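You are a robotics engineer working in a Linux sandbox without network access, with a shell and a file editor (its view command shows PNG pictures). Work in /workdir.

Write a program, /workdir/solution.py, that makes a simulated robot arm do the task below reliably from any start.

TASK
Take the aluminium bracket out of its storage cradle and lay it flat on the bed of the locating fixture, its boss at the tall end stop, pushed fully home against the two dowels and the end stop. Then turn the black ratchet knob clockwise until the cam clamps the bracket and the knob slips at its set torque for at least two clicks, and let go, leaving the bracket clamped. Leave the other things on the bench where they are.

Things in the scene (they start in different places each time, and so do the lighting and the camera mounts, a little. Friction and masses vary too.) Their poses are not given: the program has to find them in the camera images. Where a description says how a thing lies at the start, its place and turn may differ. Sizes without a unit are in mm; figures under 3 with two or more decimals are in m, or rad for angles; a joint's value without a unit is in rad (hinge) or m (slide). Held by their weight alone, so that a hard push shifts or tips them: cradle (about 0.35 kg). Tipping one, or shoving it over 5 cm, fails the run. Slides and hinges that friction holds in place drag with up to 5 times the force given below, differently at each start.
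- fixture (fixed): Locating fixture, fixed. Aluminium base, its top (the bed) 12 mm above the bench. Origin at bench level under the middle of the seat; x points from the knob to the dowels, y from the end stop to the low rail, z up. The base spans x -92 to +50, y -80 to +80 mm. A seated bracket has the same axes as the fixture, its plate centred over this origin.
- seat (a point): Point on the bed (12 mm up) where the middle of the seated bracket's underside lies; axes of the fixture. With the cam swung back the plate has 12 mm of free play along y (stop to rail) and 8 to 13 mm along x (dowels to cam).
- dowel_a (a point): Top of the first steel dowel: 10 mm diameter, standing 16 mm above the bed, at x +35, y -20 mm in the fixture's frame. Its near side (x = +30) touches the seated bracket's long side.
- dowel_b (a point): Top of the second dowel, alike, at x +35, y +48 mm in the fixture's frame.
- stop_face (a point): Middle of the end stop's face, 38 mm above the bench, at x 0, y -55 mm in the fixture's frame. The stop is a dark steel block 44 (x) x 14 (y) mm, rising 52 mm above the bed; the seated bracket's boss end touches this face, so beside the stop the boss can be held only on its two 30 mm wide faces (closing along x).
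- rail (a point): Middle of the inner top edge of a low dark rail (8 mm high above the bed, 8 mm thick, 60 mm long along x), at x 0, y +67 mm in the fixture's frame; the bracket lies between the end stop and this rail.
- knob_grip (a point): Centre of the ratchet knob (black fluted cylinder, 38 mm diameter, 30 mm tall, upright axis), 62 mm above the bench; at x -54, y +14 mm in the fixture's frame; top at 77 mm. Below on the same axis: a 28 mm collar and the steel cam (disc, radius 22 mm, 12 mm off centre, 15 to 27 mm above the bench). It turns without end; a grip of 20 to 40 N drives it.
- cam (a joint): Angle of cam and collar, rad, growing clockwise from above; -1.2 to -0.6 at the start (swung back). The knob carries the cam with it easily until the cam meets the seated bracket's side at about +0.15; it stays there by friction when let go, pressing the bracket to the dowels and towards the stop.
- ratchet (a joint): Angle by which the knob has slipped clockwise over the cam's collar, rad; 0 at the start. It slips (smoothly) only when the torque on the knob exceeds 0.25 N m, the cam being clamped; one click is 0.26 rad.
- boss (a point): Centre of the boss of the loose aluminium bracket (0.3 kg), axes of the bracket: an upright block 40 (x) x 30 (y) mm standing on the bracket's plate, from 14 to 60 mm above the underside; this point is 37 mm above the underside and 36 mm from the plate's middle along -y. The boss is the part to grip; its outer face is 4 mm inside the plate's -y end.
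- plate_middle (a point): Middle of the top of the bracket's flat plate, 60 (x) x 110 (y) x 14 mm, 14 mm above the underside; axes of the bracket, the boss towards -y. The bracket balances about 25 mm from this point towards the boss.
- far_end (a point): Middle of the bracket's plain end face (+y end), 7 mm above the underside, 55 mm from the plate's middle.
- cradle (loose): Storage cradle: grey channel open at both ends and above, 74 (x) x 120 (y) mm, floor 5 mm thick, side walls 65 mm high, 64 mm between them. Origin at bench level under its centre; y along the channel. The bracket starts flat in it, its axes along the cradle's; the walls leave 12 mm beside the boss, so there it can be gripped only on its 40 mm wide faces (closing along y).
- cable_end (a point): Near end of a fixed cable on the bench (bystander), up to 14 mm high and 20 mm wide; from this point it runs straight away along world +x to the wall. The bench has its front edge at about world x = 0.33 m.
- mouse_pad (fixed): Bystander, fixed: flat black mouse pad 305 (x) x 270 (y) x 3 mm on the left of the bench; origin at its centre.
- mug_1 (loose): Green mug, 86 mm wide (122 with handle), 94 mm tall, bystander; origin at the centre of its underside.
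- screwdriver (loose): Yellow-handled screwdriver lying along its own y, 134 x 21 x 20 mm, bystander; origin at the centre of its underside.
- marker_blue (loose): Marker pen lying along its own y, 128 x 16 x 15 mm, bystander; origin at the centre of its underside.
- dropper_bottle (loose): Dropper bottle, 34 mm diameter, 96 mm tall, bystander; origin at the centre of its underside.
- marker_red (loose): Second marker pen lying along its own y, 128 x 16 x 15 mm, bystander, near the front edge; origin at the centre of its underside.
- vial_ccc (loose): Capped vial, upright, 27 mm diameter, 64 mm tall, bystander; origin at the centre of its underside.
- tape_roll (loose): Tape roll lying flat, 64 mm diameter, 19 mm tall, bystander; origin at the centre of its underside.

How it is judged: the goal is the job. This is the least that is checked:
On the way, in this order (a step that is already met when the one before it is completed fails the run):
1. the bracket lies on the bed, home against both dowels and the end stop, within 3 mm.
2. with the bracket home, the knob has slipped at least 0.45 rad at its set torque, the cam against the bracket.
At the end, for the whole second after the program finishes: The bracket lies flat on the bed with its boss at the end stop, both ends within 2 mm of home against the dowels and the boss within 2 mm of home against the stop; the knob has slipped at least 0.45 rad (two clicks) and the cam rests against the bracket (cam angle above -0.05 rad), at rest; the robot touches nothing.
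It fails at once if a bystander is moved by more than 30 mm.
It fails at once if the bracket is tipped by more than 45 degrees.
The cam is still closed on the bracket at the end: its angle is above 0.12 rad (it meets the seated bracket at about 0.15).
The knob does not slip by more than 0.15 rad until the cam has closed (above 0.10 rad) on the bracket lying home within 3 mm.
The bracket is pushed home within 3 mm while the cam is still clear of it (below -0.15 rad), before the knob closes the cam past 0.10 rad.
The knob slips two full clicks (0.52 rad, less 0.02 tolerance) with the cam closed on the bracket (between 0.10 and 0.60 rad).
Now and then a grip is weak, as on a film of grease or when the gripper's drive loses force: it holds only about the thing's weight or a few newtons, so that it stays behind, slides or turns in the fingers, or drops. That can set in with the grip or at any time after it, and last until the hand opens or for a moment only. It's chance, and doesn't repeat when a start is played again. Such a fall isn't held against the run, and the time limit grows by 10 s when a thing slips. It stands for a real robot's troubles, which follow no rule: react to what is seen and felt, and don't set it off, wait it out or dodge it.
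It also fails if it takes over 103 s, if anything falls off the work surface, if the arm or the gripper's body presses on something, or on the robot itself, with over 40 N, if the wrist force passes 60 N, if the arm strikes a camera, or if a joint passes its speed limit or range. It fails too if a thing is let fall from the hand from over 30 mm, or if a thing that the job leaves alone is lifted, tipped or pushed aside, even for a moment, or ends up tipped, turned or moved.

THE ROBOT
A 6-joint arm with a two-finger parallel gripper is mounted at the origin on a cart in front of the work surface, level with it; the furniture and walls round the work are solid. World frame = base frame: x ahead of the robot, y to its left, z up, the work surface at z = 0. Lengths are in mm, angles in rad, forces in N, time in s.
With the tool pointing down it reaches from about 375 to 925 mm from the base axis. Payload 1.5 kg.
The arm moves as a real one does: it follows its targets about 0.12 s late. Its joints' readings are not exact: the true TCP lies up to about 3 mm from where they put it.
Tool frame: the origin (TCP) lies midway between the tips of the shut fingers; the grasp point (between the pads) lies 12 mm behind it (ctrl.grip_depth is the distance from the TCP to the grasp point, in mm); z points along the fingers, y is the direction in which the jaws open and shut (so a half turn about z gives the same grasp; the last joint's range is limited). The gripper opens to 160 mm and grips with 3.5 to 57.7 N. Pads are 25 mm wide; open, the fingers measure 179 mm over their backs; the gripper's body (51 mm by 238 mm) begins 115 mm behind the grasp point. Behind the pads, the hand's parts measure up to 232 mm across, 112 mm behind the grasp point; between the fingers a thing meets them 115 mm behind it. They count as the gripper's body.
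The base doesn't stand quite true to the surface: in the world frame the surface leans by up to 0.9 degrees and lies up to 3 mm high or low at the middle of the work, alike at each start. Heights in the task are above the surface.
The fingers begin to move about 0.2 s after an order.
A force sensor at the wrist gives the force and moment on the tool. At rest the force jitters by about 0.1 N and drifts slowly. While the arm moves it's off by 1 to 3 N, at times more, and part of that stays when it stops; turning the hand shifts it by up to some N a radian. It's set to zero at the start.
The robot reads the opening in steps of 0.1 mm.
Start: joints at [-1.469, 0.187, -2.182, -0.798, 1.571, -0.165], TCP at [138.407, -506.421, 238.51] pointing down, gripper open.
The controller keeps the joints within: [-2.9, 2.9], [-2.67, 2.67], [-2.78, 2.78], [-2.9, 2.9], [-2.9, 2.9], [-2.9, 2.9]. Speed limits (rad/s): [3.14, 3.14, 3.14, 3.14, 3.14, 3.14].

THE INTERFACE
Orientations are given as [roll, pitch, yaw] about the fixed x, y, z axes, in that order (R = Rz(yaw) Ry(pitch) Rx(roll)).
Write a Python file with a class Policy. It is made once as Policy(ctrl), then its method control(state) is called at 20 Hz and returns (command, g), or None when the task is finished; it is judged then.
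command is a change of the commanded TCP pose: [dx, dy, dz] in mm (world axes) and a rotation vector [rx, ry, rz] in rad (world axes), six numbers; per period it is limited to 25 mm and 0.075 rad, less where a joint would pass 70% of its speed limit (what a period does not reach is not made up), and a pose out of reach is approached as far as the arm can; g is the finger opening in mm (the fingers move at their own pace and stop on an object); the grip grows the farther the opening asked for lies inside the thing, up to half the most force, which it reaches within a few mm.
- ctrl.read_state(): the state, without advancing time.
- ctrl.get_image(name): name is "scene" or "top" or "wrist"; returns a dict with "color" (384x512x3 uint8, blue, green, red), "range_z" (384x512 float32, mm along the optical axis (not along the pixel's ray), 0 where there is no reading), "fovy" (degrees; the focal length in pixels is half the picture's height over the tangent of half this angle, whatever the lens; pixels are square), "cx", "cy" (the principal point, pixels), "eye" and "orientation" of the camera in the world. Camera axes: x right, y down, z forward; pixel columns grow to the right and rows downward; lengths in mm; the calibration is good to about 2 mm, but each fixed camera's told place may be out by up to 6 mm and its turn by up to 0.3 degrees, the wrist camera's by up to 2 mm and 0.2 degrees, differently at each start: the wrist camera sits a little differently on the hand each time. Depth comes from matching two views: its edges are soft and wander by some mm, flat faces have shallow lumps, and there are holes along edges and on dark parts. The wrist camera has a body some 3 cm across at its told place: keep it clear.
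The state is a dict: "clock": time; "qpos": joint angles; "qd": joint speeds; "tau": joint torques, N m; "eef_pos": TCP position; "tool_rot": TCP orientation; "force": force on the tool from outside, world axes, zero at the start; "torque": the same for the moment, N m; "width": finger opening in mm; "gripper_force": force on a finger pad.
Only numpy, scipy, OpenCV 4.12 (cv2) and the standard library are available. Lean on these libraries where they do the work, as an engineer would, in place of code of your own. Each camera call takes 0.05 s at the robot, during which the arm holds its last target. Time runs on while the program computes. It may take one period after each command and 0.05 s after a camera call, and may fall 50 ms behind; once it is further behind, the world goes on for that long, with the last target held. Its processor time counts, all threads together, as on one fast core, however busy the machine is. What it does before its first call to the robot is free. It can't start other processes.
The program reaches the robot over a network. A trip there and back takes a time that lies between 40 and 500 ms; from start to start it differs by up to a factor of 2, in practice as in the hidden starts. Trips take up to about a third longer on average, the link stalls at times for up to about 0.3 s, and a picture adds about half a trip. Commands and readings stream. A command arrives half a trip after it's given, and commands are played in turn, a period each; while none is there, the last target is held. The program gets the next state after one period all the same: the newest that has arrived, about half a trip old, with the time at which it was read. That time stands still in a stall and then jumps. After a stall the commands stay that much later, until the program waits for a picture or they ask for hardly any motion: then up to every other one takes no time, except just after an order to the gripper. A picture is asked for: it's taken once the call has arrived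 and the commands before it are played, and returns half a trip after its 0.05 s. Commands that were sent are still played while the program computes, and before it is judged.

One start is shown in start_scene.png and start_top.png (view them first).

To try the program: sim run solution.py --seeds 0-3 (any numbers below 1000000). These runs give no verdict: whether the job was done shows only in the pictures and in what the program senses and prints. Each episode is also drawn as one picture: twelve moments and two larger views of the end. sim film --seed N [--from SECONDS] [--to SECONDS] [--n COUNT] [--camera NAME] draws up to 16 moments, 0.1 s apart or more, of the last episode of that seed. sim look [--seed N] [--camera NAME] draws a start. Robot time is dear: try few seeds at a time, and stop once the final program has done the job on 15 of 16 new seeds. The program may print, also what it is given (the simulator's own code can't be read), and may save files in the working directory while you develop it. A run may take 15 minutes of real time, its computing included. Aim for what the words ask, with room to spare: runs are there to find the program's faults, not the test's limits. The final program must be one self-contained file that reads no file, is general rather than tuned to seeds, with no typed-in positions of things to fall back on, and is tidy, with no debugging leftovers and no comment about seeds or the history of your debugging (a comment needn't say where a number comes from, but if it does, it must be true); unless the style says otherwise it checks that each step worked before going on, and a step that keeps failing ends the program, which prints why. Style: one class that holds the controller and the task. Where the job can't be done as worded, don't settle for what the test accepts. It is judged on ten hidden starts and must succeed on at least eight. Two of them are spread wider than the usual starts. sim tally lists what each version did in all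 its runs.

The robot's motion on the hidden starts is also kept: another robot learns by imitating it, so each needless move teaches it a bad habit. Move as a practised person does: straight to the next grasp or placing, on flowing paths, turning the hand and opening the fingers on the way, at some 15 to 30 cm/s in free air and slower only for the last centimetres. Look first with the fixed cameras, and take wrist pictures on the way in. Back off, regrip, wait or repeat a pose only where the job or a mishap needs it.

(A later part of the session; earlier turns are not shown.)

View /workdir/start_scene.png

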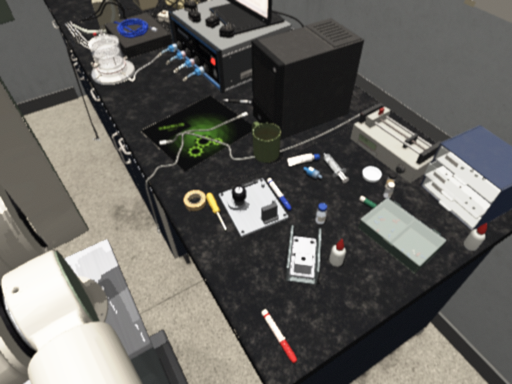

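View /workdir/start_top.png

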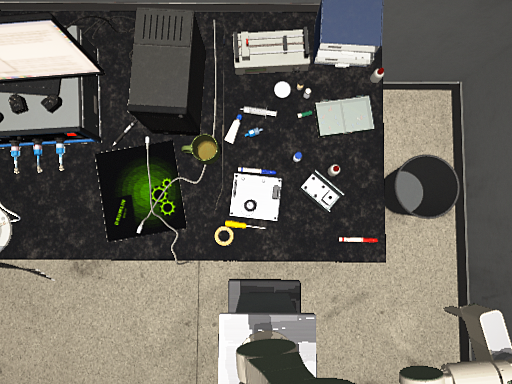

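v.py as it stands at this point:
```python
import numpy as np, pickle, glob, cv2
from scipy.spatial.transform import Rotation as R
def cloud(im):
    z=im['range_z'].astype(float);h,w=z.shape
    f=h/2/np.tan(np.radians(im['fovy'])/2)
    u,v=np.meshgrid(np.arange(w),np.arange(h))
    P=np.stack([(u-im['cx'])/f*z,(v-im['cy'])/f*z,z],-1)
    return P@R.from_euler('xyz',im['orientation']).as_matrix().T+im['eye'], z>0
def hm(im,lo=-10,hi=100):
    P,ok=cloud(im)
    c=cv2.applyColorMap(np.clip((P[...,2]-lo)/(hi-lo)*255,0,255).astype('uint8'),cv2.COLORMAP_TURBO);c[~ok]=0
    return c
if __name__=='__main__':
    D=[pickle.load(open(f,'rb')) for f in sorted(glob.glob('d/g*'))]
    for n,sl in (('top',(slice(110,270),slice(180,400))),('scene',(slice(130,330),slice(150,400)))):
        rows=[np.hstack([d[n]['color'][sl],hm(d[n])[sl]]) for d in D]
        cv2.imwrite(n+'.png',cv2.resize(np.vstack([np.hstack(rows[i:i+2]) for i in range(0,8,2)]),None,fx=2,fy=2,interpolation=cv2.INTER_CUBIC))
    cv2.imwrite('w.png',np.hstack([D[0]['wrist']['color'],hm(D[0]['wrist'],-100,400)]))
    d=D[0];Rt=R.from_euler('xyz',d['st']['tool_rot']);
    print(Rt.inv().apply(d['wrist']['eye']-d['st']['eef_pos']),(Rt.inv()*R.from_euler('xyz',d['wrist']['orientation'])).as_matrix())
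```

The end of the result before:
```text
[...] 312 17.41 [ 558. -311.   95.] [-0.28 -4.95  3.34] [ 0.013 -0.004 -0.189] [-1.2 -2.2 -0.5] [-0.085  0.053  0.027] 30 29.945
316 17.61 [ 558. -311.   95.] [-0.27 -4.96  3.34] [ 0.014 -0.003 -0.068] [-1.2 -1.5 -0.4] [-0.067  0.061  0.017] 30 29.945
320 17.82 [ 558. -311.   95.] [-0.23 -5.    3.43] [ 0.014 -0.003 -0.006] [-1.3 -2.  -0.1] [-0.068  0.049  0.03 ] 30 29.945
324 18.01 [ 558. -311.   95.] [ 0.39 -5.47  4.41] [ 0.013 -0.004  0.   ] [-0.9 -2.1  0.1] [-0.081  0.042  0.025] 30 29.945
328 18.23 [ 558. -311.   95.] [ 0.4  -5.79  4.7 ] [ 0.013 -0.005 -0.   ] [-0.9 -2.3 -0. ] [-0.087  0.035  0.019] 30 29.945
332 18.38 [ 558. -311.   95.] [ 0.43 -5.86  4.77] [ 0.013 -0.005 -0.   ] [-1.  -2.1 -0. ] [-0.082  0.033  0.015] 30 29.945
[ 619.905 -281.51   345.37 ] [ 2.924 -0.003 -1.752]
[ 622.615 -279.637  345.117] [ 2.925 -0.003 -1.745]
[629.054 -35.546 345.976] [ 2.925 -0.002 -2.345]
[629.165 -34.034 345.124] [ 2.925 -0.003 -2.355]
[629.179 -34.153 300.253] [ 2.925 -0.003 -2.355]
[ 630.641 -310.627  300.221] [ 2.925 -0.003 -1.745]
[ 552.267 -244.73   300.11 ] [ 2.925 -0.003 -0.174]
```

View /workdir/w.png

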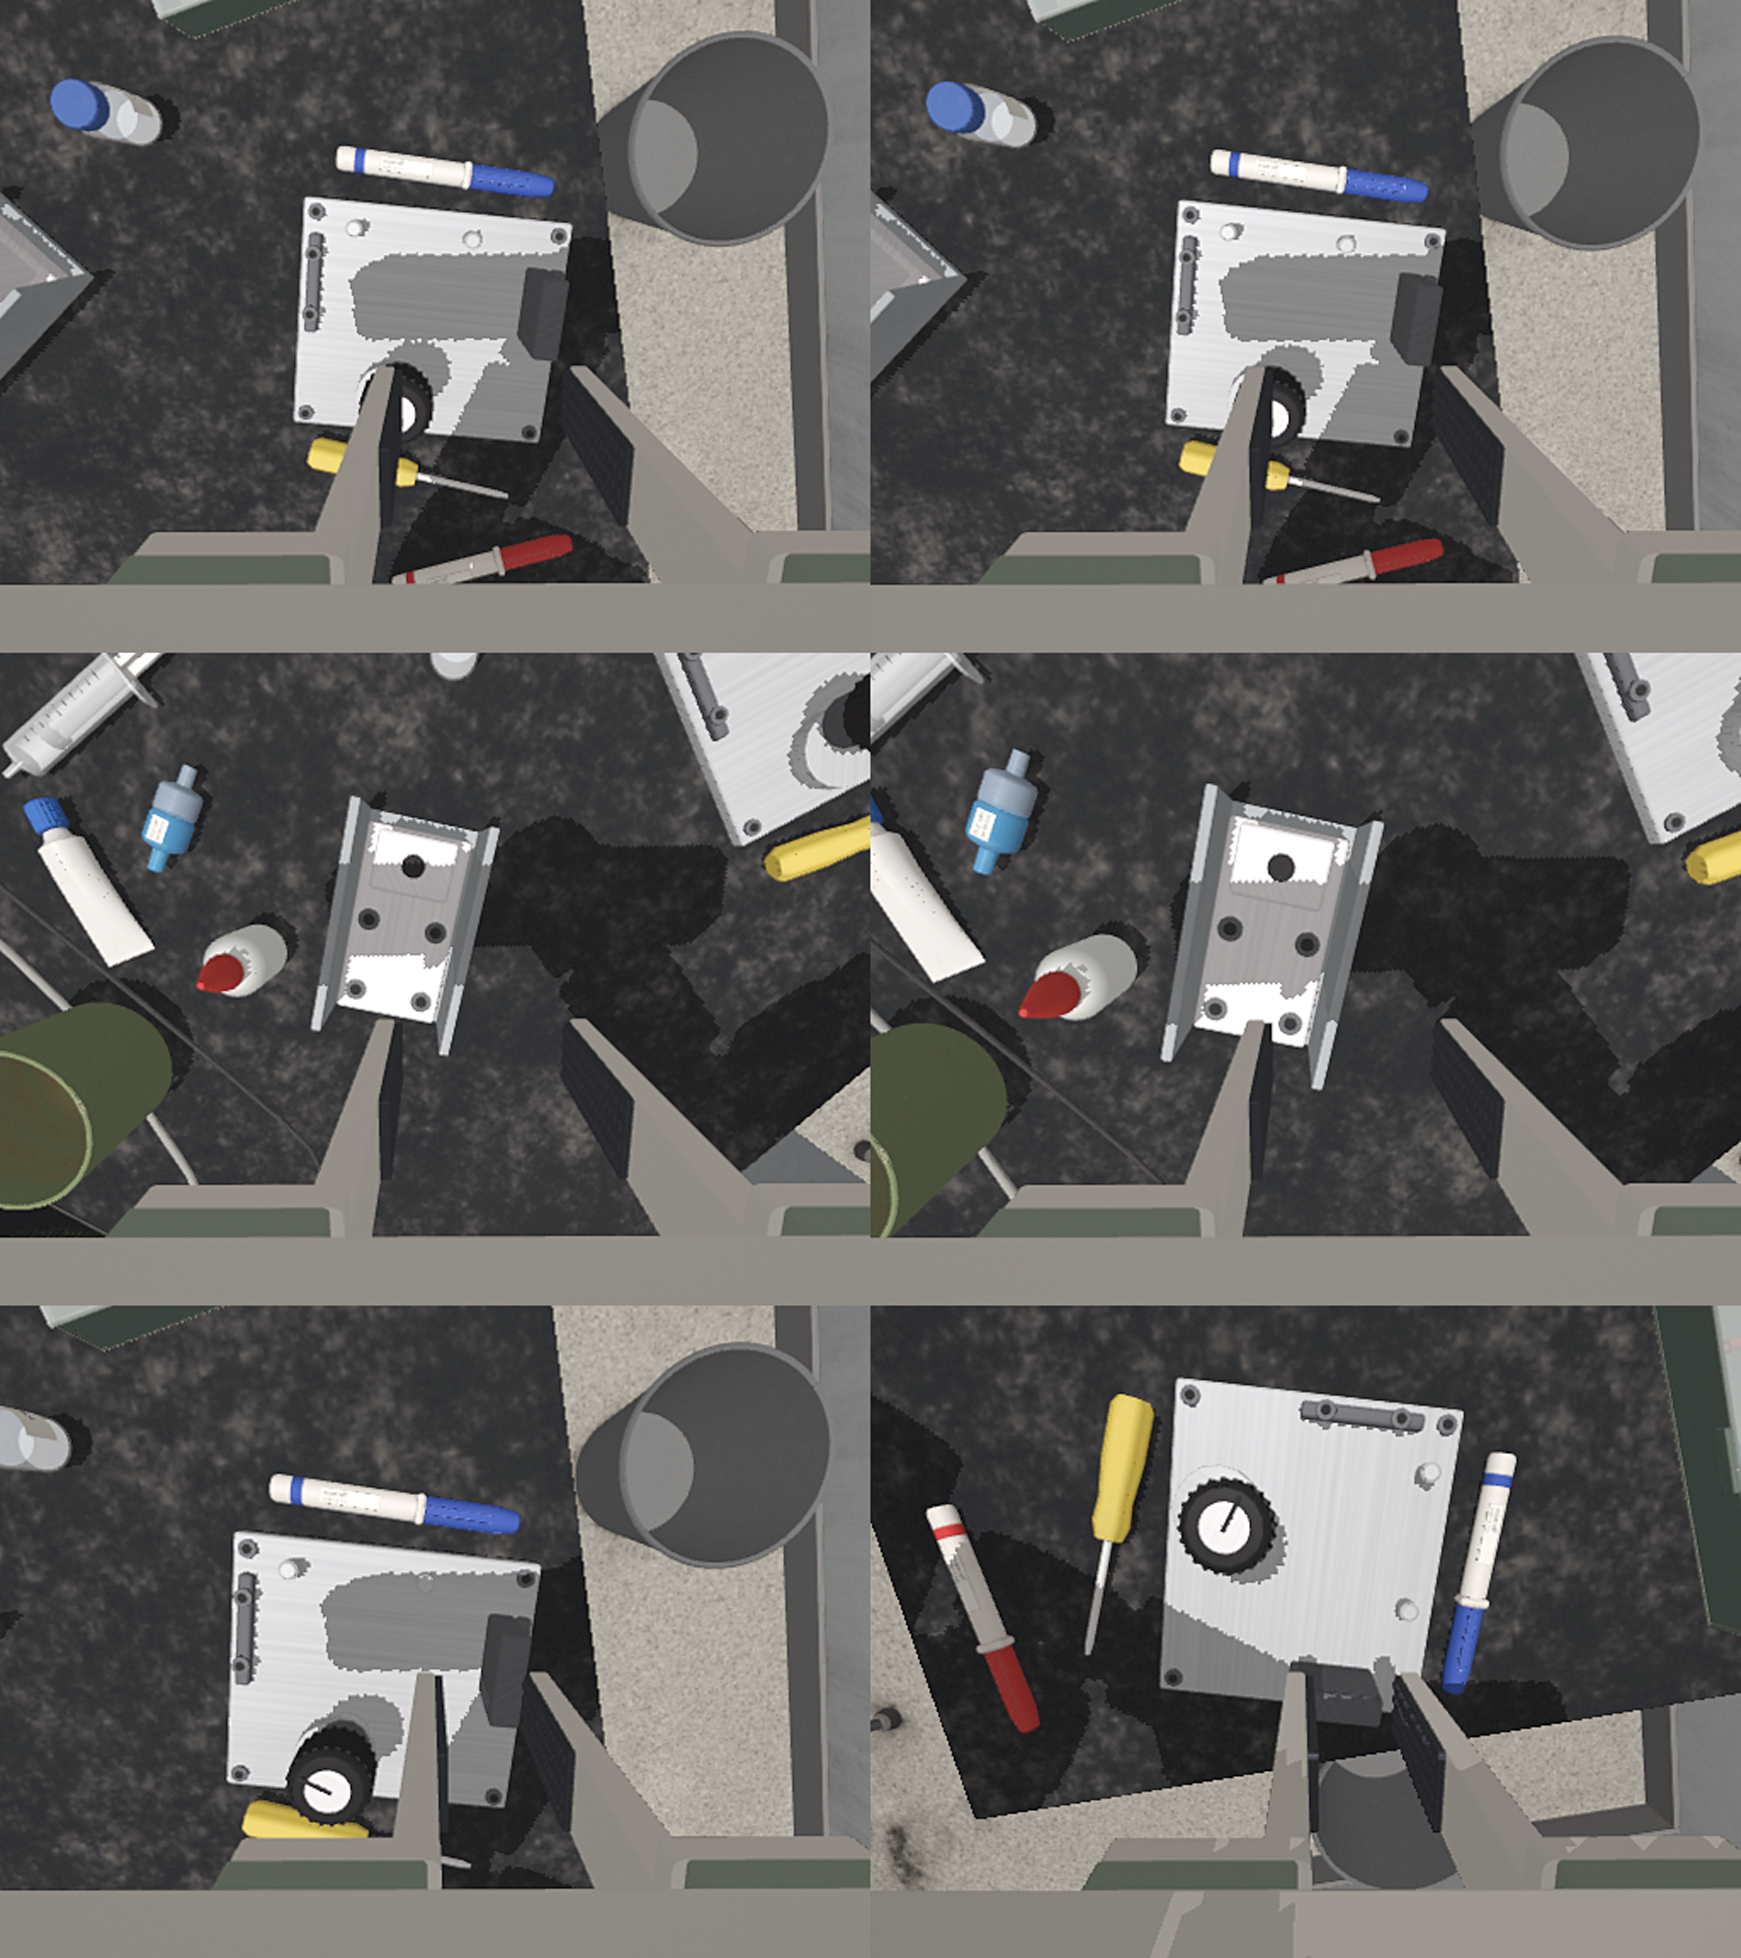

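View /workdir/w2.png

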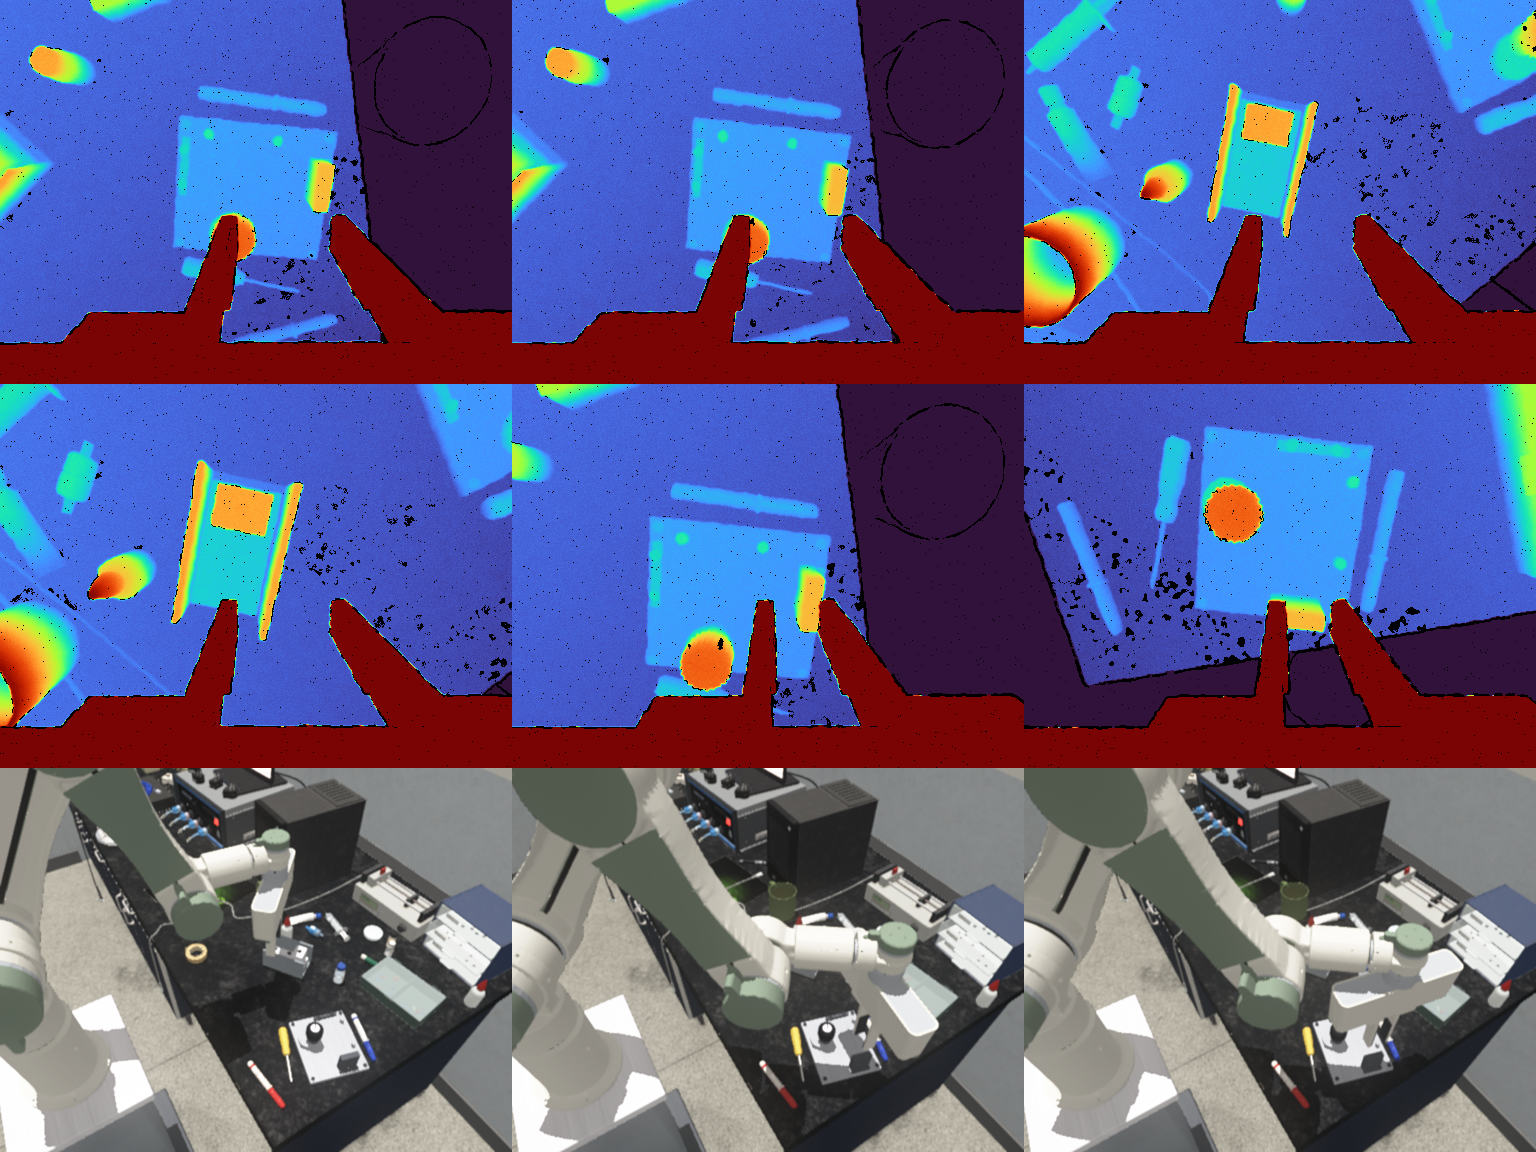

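```bash
cd /workdir; cat > a2.py <<'E'
from v import *
np.set_printoptions(suppress=True,precision=3,linewidth=200)
log,ims=pickle.load(open('d/e1.pkl','rb'))
W=[i for i in ims if i[0]=='wrist']
for _,w,st,p in W:
    Rt=R.from_euler('xyz',st['tool_rot'])
    print(Rt.inv().apply(w['eye']-st['eef_pos']),(Rt.inv()*R.from_euler('xyz',w['orientation'])).as_euler('xyz'))
    P,ok=cloud(w);Q=P[ok&(abs(P[...,2]-3)<9)&(w['color'].max(2)<90)];A=np.c_[Q[:,:2]-[560,-150],np.ones(len(Q))];k=np.ones(len(Q),bool)
    for t in (3,2,1.5):
        c=np.linalg.lstsq(A[k],Q[k,2],rcond=None)[0];k=abs(A@c-Q[:,2])<t
    print('  plane',c*[1000,1000,1],(A@c-Q[:,2])[k].std())
import itertools
tiles=[]
for idx in (1,5):
  _,w,st,p=W[idx];Rt=R.from_euler('xyz',st['tool_rot']);P,ok=cloud(w);Q=Rt.inv().apply(P[ok]-st['eef_pos']);Q=Q[Q[:,2]<6]
  for a,b in ((1,2),(0,2)):
    I=np.zeros((500,600,3),'u1')
    for g in range(-60,61,10): I[:,300+g*5-(g==60)]=60
    for g in range(0,90,10): I[450-g*5]=60
    u=(300+Q[:,a]*5).astype(int);v=(450+Q[:,b]*5).astype(int);k=(u>=0)&(u<600)&(v>=0)&(v<500);I[v[k],u[k]]=255;tiles.append(I)
cv2.imwrite('w2.png',np.vstack([np.hstack(tiles[:2]),np.hstack(tiles[2:])]))
a=W[4][1]['color'][60:270,150:320];b=W[6][1]['color'][35:245,165:365];c=W[5][1]['color'][200:300,230:370]
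o=np.zeros((840+400,1480,3),'u1');o[:840]=cv2.resize(np.hstack([a,b]),None,fx=4,fy=4,interpolation=cv2.INTER_CUBIC);o[840:,:560]=cv2.resize(c,None,fx=4,fy=4,interpolation=cv2.INTER_CUBIC)
cv2.imwrite('w.png',o)
E
python3 a2.py
```

View /workdir/w.png

View /workdir/w2.png

```text
[  80.706  -27.091 -197.276] [-0.23   0.001  1.543]
  plane [12.62   8.929  1.318] 0.6646970443243079
[  72.715  -18.178 -199.362] [-0.231  0.001  1.57 ]
  plane [12.558  8.987  1.303] 0.6651855208403042
[  65.666  -25.39  -199.844] [-0.231  0.001  1.594]
  plane [12.814  9.176  0.041] 0.6649453655513312
[  72.714  -18.178 -199.368] [-0.231  0.001  1.57 ]
  plane [12.774  9.175  0.038] 0.6656679889372403
[  72.802  -18.076 -199.359] [-0.231  0.001  1.57 ]
  plane [12.786  9.151  0.103] 0.6485563265649543
[  72.713  -18.177 -199.365] [-0.231  0.001  1.57 ]
  plane [12.602  8.887  1.43 ] 0.649790994055597
[  72.715  -18.171 -199.377] [-0.231  0.001  1.57 ]
  plane [10.85   6.335  0.969] 0.6509810760956771
```

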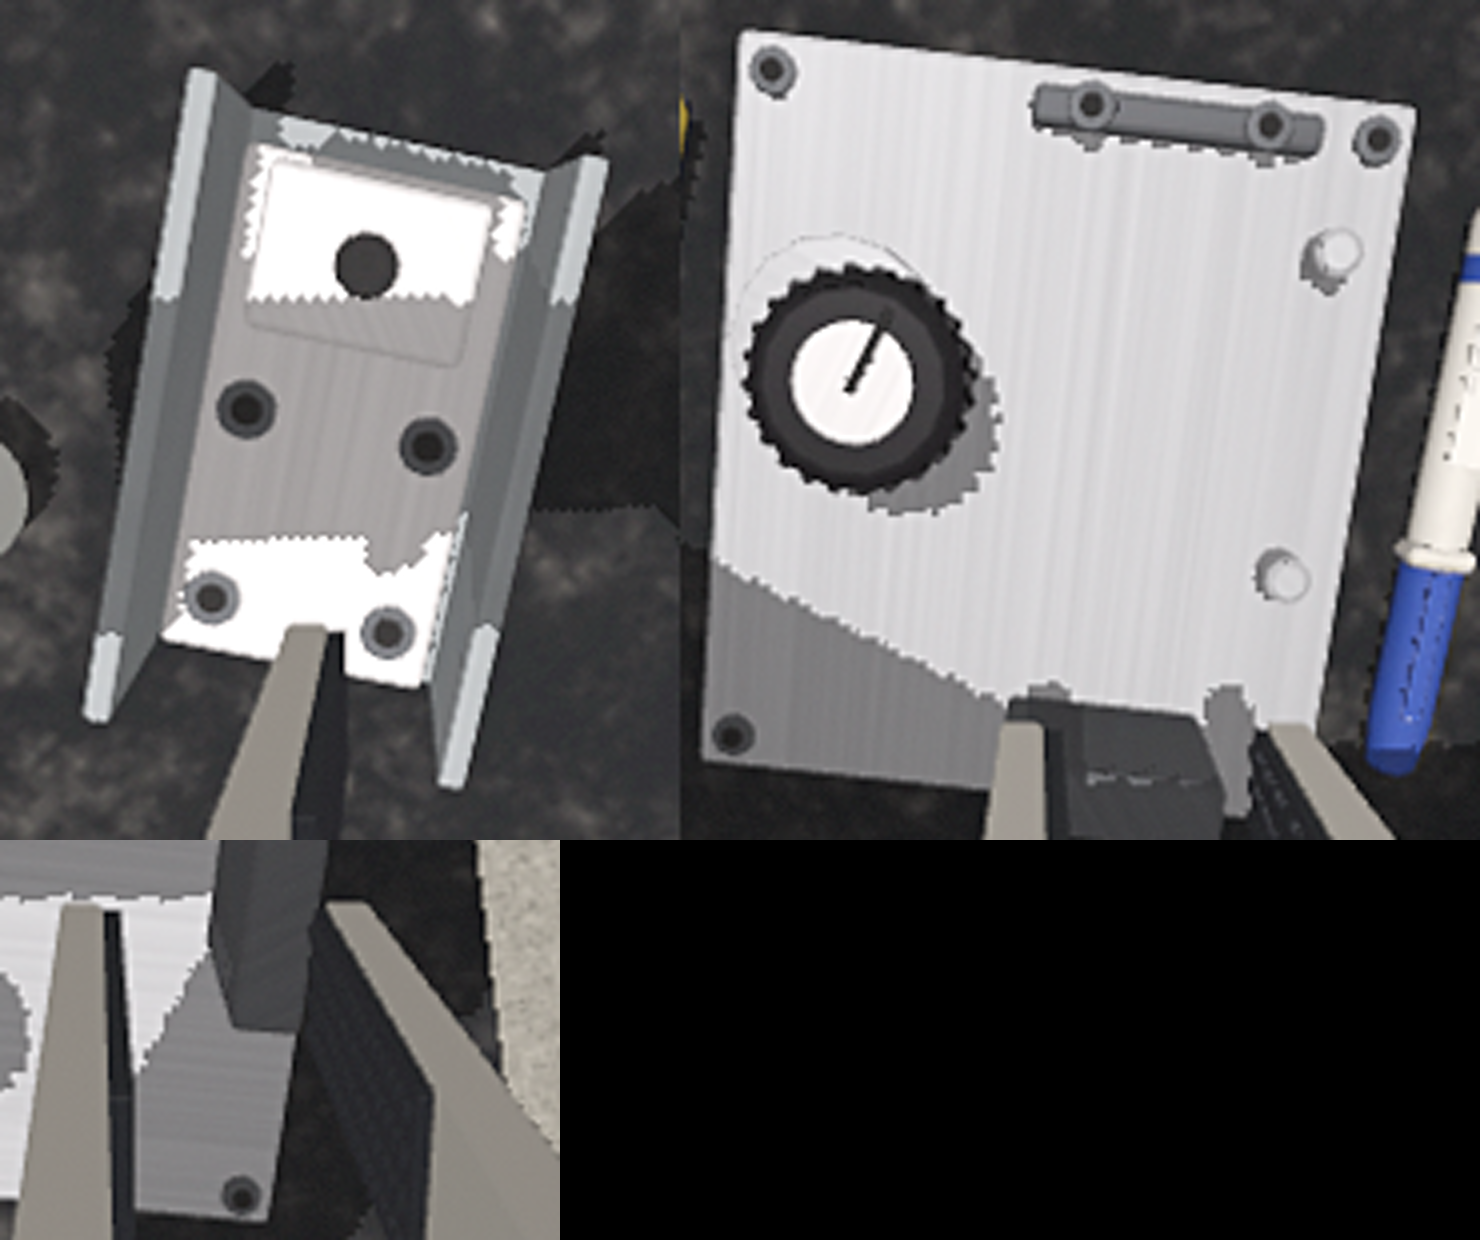

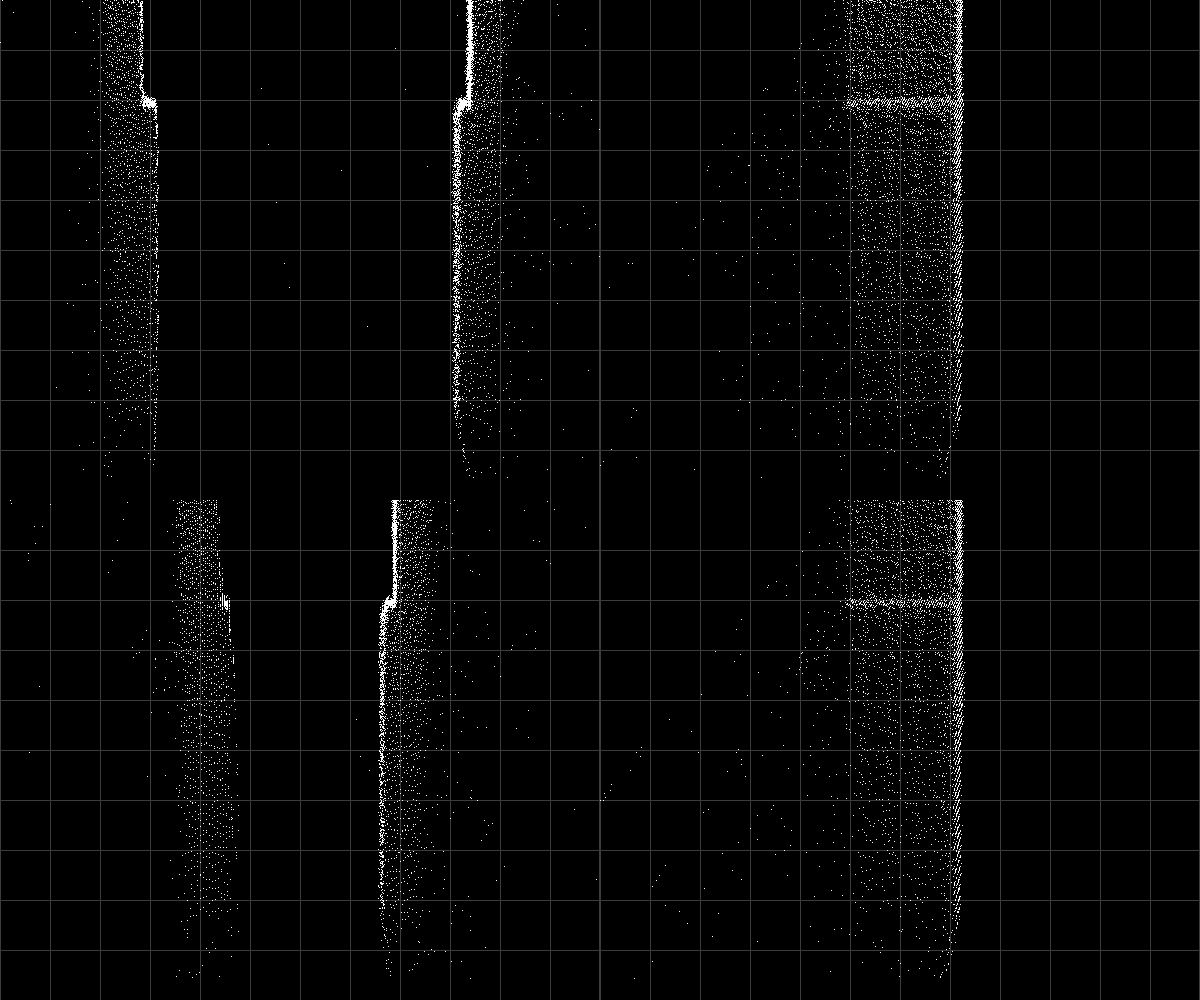

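```bash
cd /workdir; cat > a3.py <<'E'
from v import *
import time
from scipy.ndimage import map_coordinates as mc
from scipy.optimize import least_squares
np.set_printoptions(suppress=True,precision=2,linewidth=200)
log,ims=pickle.load(open('d/e1.pkl','rb'))
W=[i[1] for i in ims if i[0]=='wrist']
p=cv2.SimpleBlobDetector_Params();p.minThreshold=15;p.maxThreshold=130;p.thresholdStep=8;p.minRepeatability=2
p.minArea=10;p.maxArea=600;p.filterByCircularity=True;p.minCircularity=.72;p.minInertiaRatio=.4;p.minConvexity=.88;p.minDistBetweenBlobs=3
det=cv2.SimpleBlobDetector_create(p)
F=192/np.tan(np.radians(W[0]['fovy'])/2)
def proj(w,P):
    q=(P-w['eye'])@R.from_euler('xyz',w['orientation']).as_matrix();return q[...,:2]/q[...,2:]*F+[w['cx'],w['cy']]
def spots(w):
    g=cv2.cvtColor(w['color'],cv2.COLOR_BGR2GRAY);out=[]
    for k in det.detect(g):
        u,v=k.pt;r=k.size/2;i,j=round(v),round(u);n=int(r)+3
        if min(i,j)<n: continue
        z=w['range_z'][max(i-2,0):i+3,max(j-2,0):j+3];z=z[z>0]
        G=g[i-n:i+n+1,j-n:j+n+1]
        if len(z)<3 or np.percentile(G,85)<2.5*g[i,j]: continue
        z=np.median(z);out.append(np.r_[R.from_euler('xyz',w['orientation']).apply([(u-w['cx'])/F*z,(v-w['cy'])/F*z,z])+w['eye'],r*z/F,len(w['range_z'][i-2:i+3,j-2:j+3].nonzero()[0])])
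    return np.array(out)
def T(x,w):
    n=np.array([-.0117,-.0077,1]) if 0 else np.array([-w['pl'][0],-w['pl'][1],1]);n/=np.linalg.norm(n)
    M=(R.align_vectors([n],[[0,0,1]])[0]*R.from_euler('z',x[2])).as_matrix()
    return M,np.array([x[0],x[1],w['pl']@[x[0],x[1],1]])
tiles=[]
for idx,w in enumerate(W):
    P,ok=cloud(w);Q=P[ok&(abs(P[...,2]-3)<9)&(w['color'].max(2)<90)];A=np.c_[Q[:,:2],np.ones(len(Q))];k=np.ones(len(Q),bool)
    for t in (3,2,1.5):
        c=np.linalg.lstsq(A[k],Q[k,2],rcond=None)[0];k=abs(A@c-Q[:,2])<t
    w['pl']=c
    t=time.process_time();S=spots(w);t=time.process_time()-t
    g=cv2.GaussianBlur(cv2.cvtColor(w['color'],cv2.COLOR_BGR2GRAY).astype('f4'),(0,0),.5)
    if idx in(0,1,5,6):
        x=np.array([570,-273,-.262]);E=[((50,-80),(50,80),(1,0)),((-92,-80),(-92,80),(-1,0)),((-92,80),(50,80),(0,1)),((-92,-80),(50,-80),(0,-1))];h=12
        for rng in (8,3,2):
            M,o=T(x,w);pts=[];
            for e,(a,b,n) in enumerate(E):
                for s in np.linspace(.1,.9,30):
                    d=np.linspace(-rng,rng,81);q=np.array(a)*(1-s)+np.array(b)*s+d[:,None]*n
                    uv=proj(w,np.c_[q,np.full(81,h)]@M.T+o);I=mc(g,uv.T[::-1],order=3);G=-np.gradient(I)
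                    if I[:10].mean()>110 and I[-10:].mean()<80: pts.append((e,np.r_[q[G.argmax()],h]@M.T+o))
            def res(x):
                M,o=T(x,w);return np.array([(((q-o)@M)[:2]-E[e][0])@np.array(E[e][2]) for e,q in pts])
            x=least_squares(res,x,loss='cauchy',f_scale=.5).x
        r=res(x);ee=np.array([e for e,_ in pts]);print(idx,x[:2],x[2],[np.median(r[ee==e]).round(2) for e in range(4)],t)
        M,o=T(x,w)
        L=(P[ok]-o)@M;print(' bed z',np.median(L[(abs(L[:,0])<25)&(abs(L[:,1])<40)&(L[:,2]<30),2]))
    else:
        M,o=T([618,0,.611],w);b=S[(S[:,2]>55)&(S[:,2]<75)&(S[:,3]>4)][0,:3];hs=S[(abs(S[:,2]-20)<4)&(np.linalg.norm(S[:,:2]-[618,0],axis=1)<60),:3];d=hs.mean(0)-b;d=d@T([0,0,0],w)[0]
        yaw=np.arctan2(-d[0],d[1]);M,_=T([0,0,yaw],w);o=b-M@[0,-36,65];print(idx,o,yaw,t);h=19
    L=(S[:,:3]-o)@M;k=np.abs(L[:,:2]).max(1)<100;print(np.c_[L,S[:,3:]][k])
    if idx in(4,6):
      for hh in ((19,65) if idx==4 else (12,77)):
        a=np.arange(-400,400)/4;X,Y=np.meshgrid(a,-a);uv=proj(w,np.stack([X,Y,X*0+hh],-1)@M.T+o).astype('f4');I=cv2.remap(w['color'],uv,None,cv2.INTER_CUBIC)
        for x0,x1,y0,y1 in {19:[(-30,30,-55,55)],65:[(-20,20,-51,-21)],12:[(-92,50,-80,80),(-30,30,67,75)],77:[(-73,-35,-5,33)]}[hh]: cv2.rectangle(I,(400+4*x0,400-4*y0),(400+4*x1,400-4*y1),(0,0,255))
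        tiles.append(I)
cv2.imwrite('w.png',np.vstack([np.hstack(tiles[:2]),np.hstack(tiles[2:])]))
E
python3 a3.py
```

View /workdir/w.png

```text
0 [ 569.15 -273.18] -0.28205686407636077 [np.float64(-0.28), np.float64(-0.57), np.float64(-0.19), np.float64(-0.6)] 0.015901909999999964
 bed z 12.009341396150369
[[-84.02 -71.59  14.69   4.75  18.  ]
 [-84.26  72.17  15.02   2.82  25.  ]
 [-18.21  71.22  22.64   2.76  25.  ]
 [ 17.71  71.15  23.35   2.67  25.  ]
 [ 41.71 -71.87  15.29   2.76  25.  ]
 [ 41.74  72.07  15.5    2.85  25.  ]]
1 [ 569.2  -273.15] -0.2813434351247265 [np.float64(-0.26), np.float64(-0.54), np.float64(-0.16), np.float64(-0.49)] 0.03064051999999995
 bed z 11.97796469718157
[[-83.84 -71.49  15.12   4.61  25.  ]
 [-84.46  72.19  14.72   2.82  25.  ]
 [-18.26  71.27  22.53   2.77  25.  ]
 [ 17.79  71.07  23.32   2.65  25.  ]
 [ 41.76 -71.99  15.31   2.77  24.  ]
 [ 41.73  71.96  15.48   2.66  25.  ]]
2 [613.44   4.81   2.36] 0.5785226770553104 0.0318299599999996
[[ 19.98  -0.35  19.15   6.38  25.  ]
 [-19.92  -0.39  18.94   6.56  20.  ]
 [ 19.98  42.58  19.44   3.65  24.  ]
 [  0.   -36.    65.     6.    25.  ]
 [-20.04  42.52  19.07   3.81  25.  ]]
3 [613.5    4.74   2.59] 0.5791841475314634 0.03133538999999974
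[[-19.93  -0.27  19.     6.52  25.  ]
 [ 19.93  -0.34  19.41   6.47  25.  ]
 [-20.08  42.74  18.89   3.78  24.  ]
 [ 20.09  42.89  18.36   3.78  25.  ]
 [ -0.   -36.    65.     6.09  25.  ]]
4 [613.47   4.48   2.65] 0.5799174381191468 0.031068600000000224
[[-19.98  -0.17  19.06   6.4   25.  ]
 [ 19.95  -0.19  19.02   6.55  25.  ]
 [-19.95  42.82  19.01   3.63  25.  ]
 [ -0.   -36.    65.     5.8   25.  ]
 [ 19.98  42.68  19.16   3.63  25.  ]]
5 [ 568.99 -273.73] -0.2833088139329115 [np.float64(-0.14), np.float64(-0.5), np.float64(-0.17), np.float64(-0.71)] 0.01570806999999963
 bed z 12.001363620966826
[[-83.93 -71.48  14.88   3.31  25.  ]
 [ 41.39 -71.5   15.     4.41  25.  ]
 [-84.11  72.21  15.43   2.8   25.  ]
 [ 17.58  71.36  23.34   2.75  25.  ]
 [ 41.52  72.55  14.9    2.9   25.  ]]
6 [ 570.23 -273.67] -0.28388591179204586 [np.float64(-0.54), np.float64(-0.41), np.float64(-0.11), np.float64(-1.0)] 0.030659889999999912
 bed z 11.965247141609929
[[-83.74 -71.5   14.98   4.99  25.  ]
 [ 41.73  72.25  15.64   2.97  25.  ]
 [-18.16  71.22  23.43   2.86  25.  ]
 [-84.18  72.16  15.     2.91  25.  ]]
```

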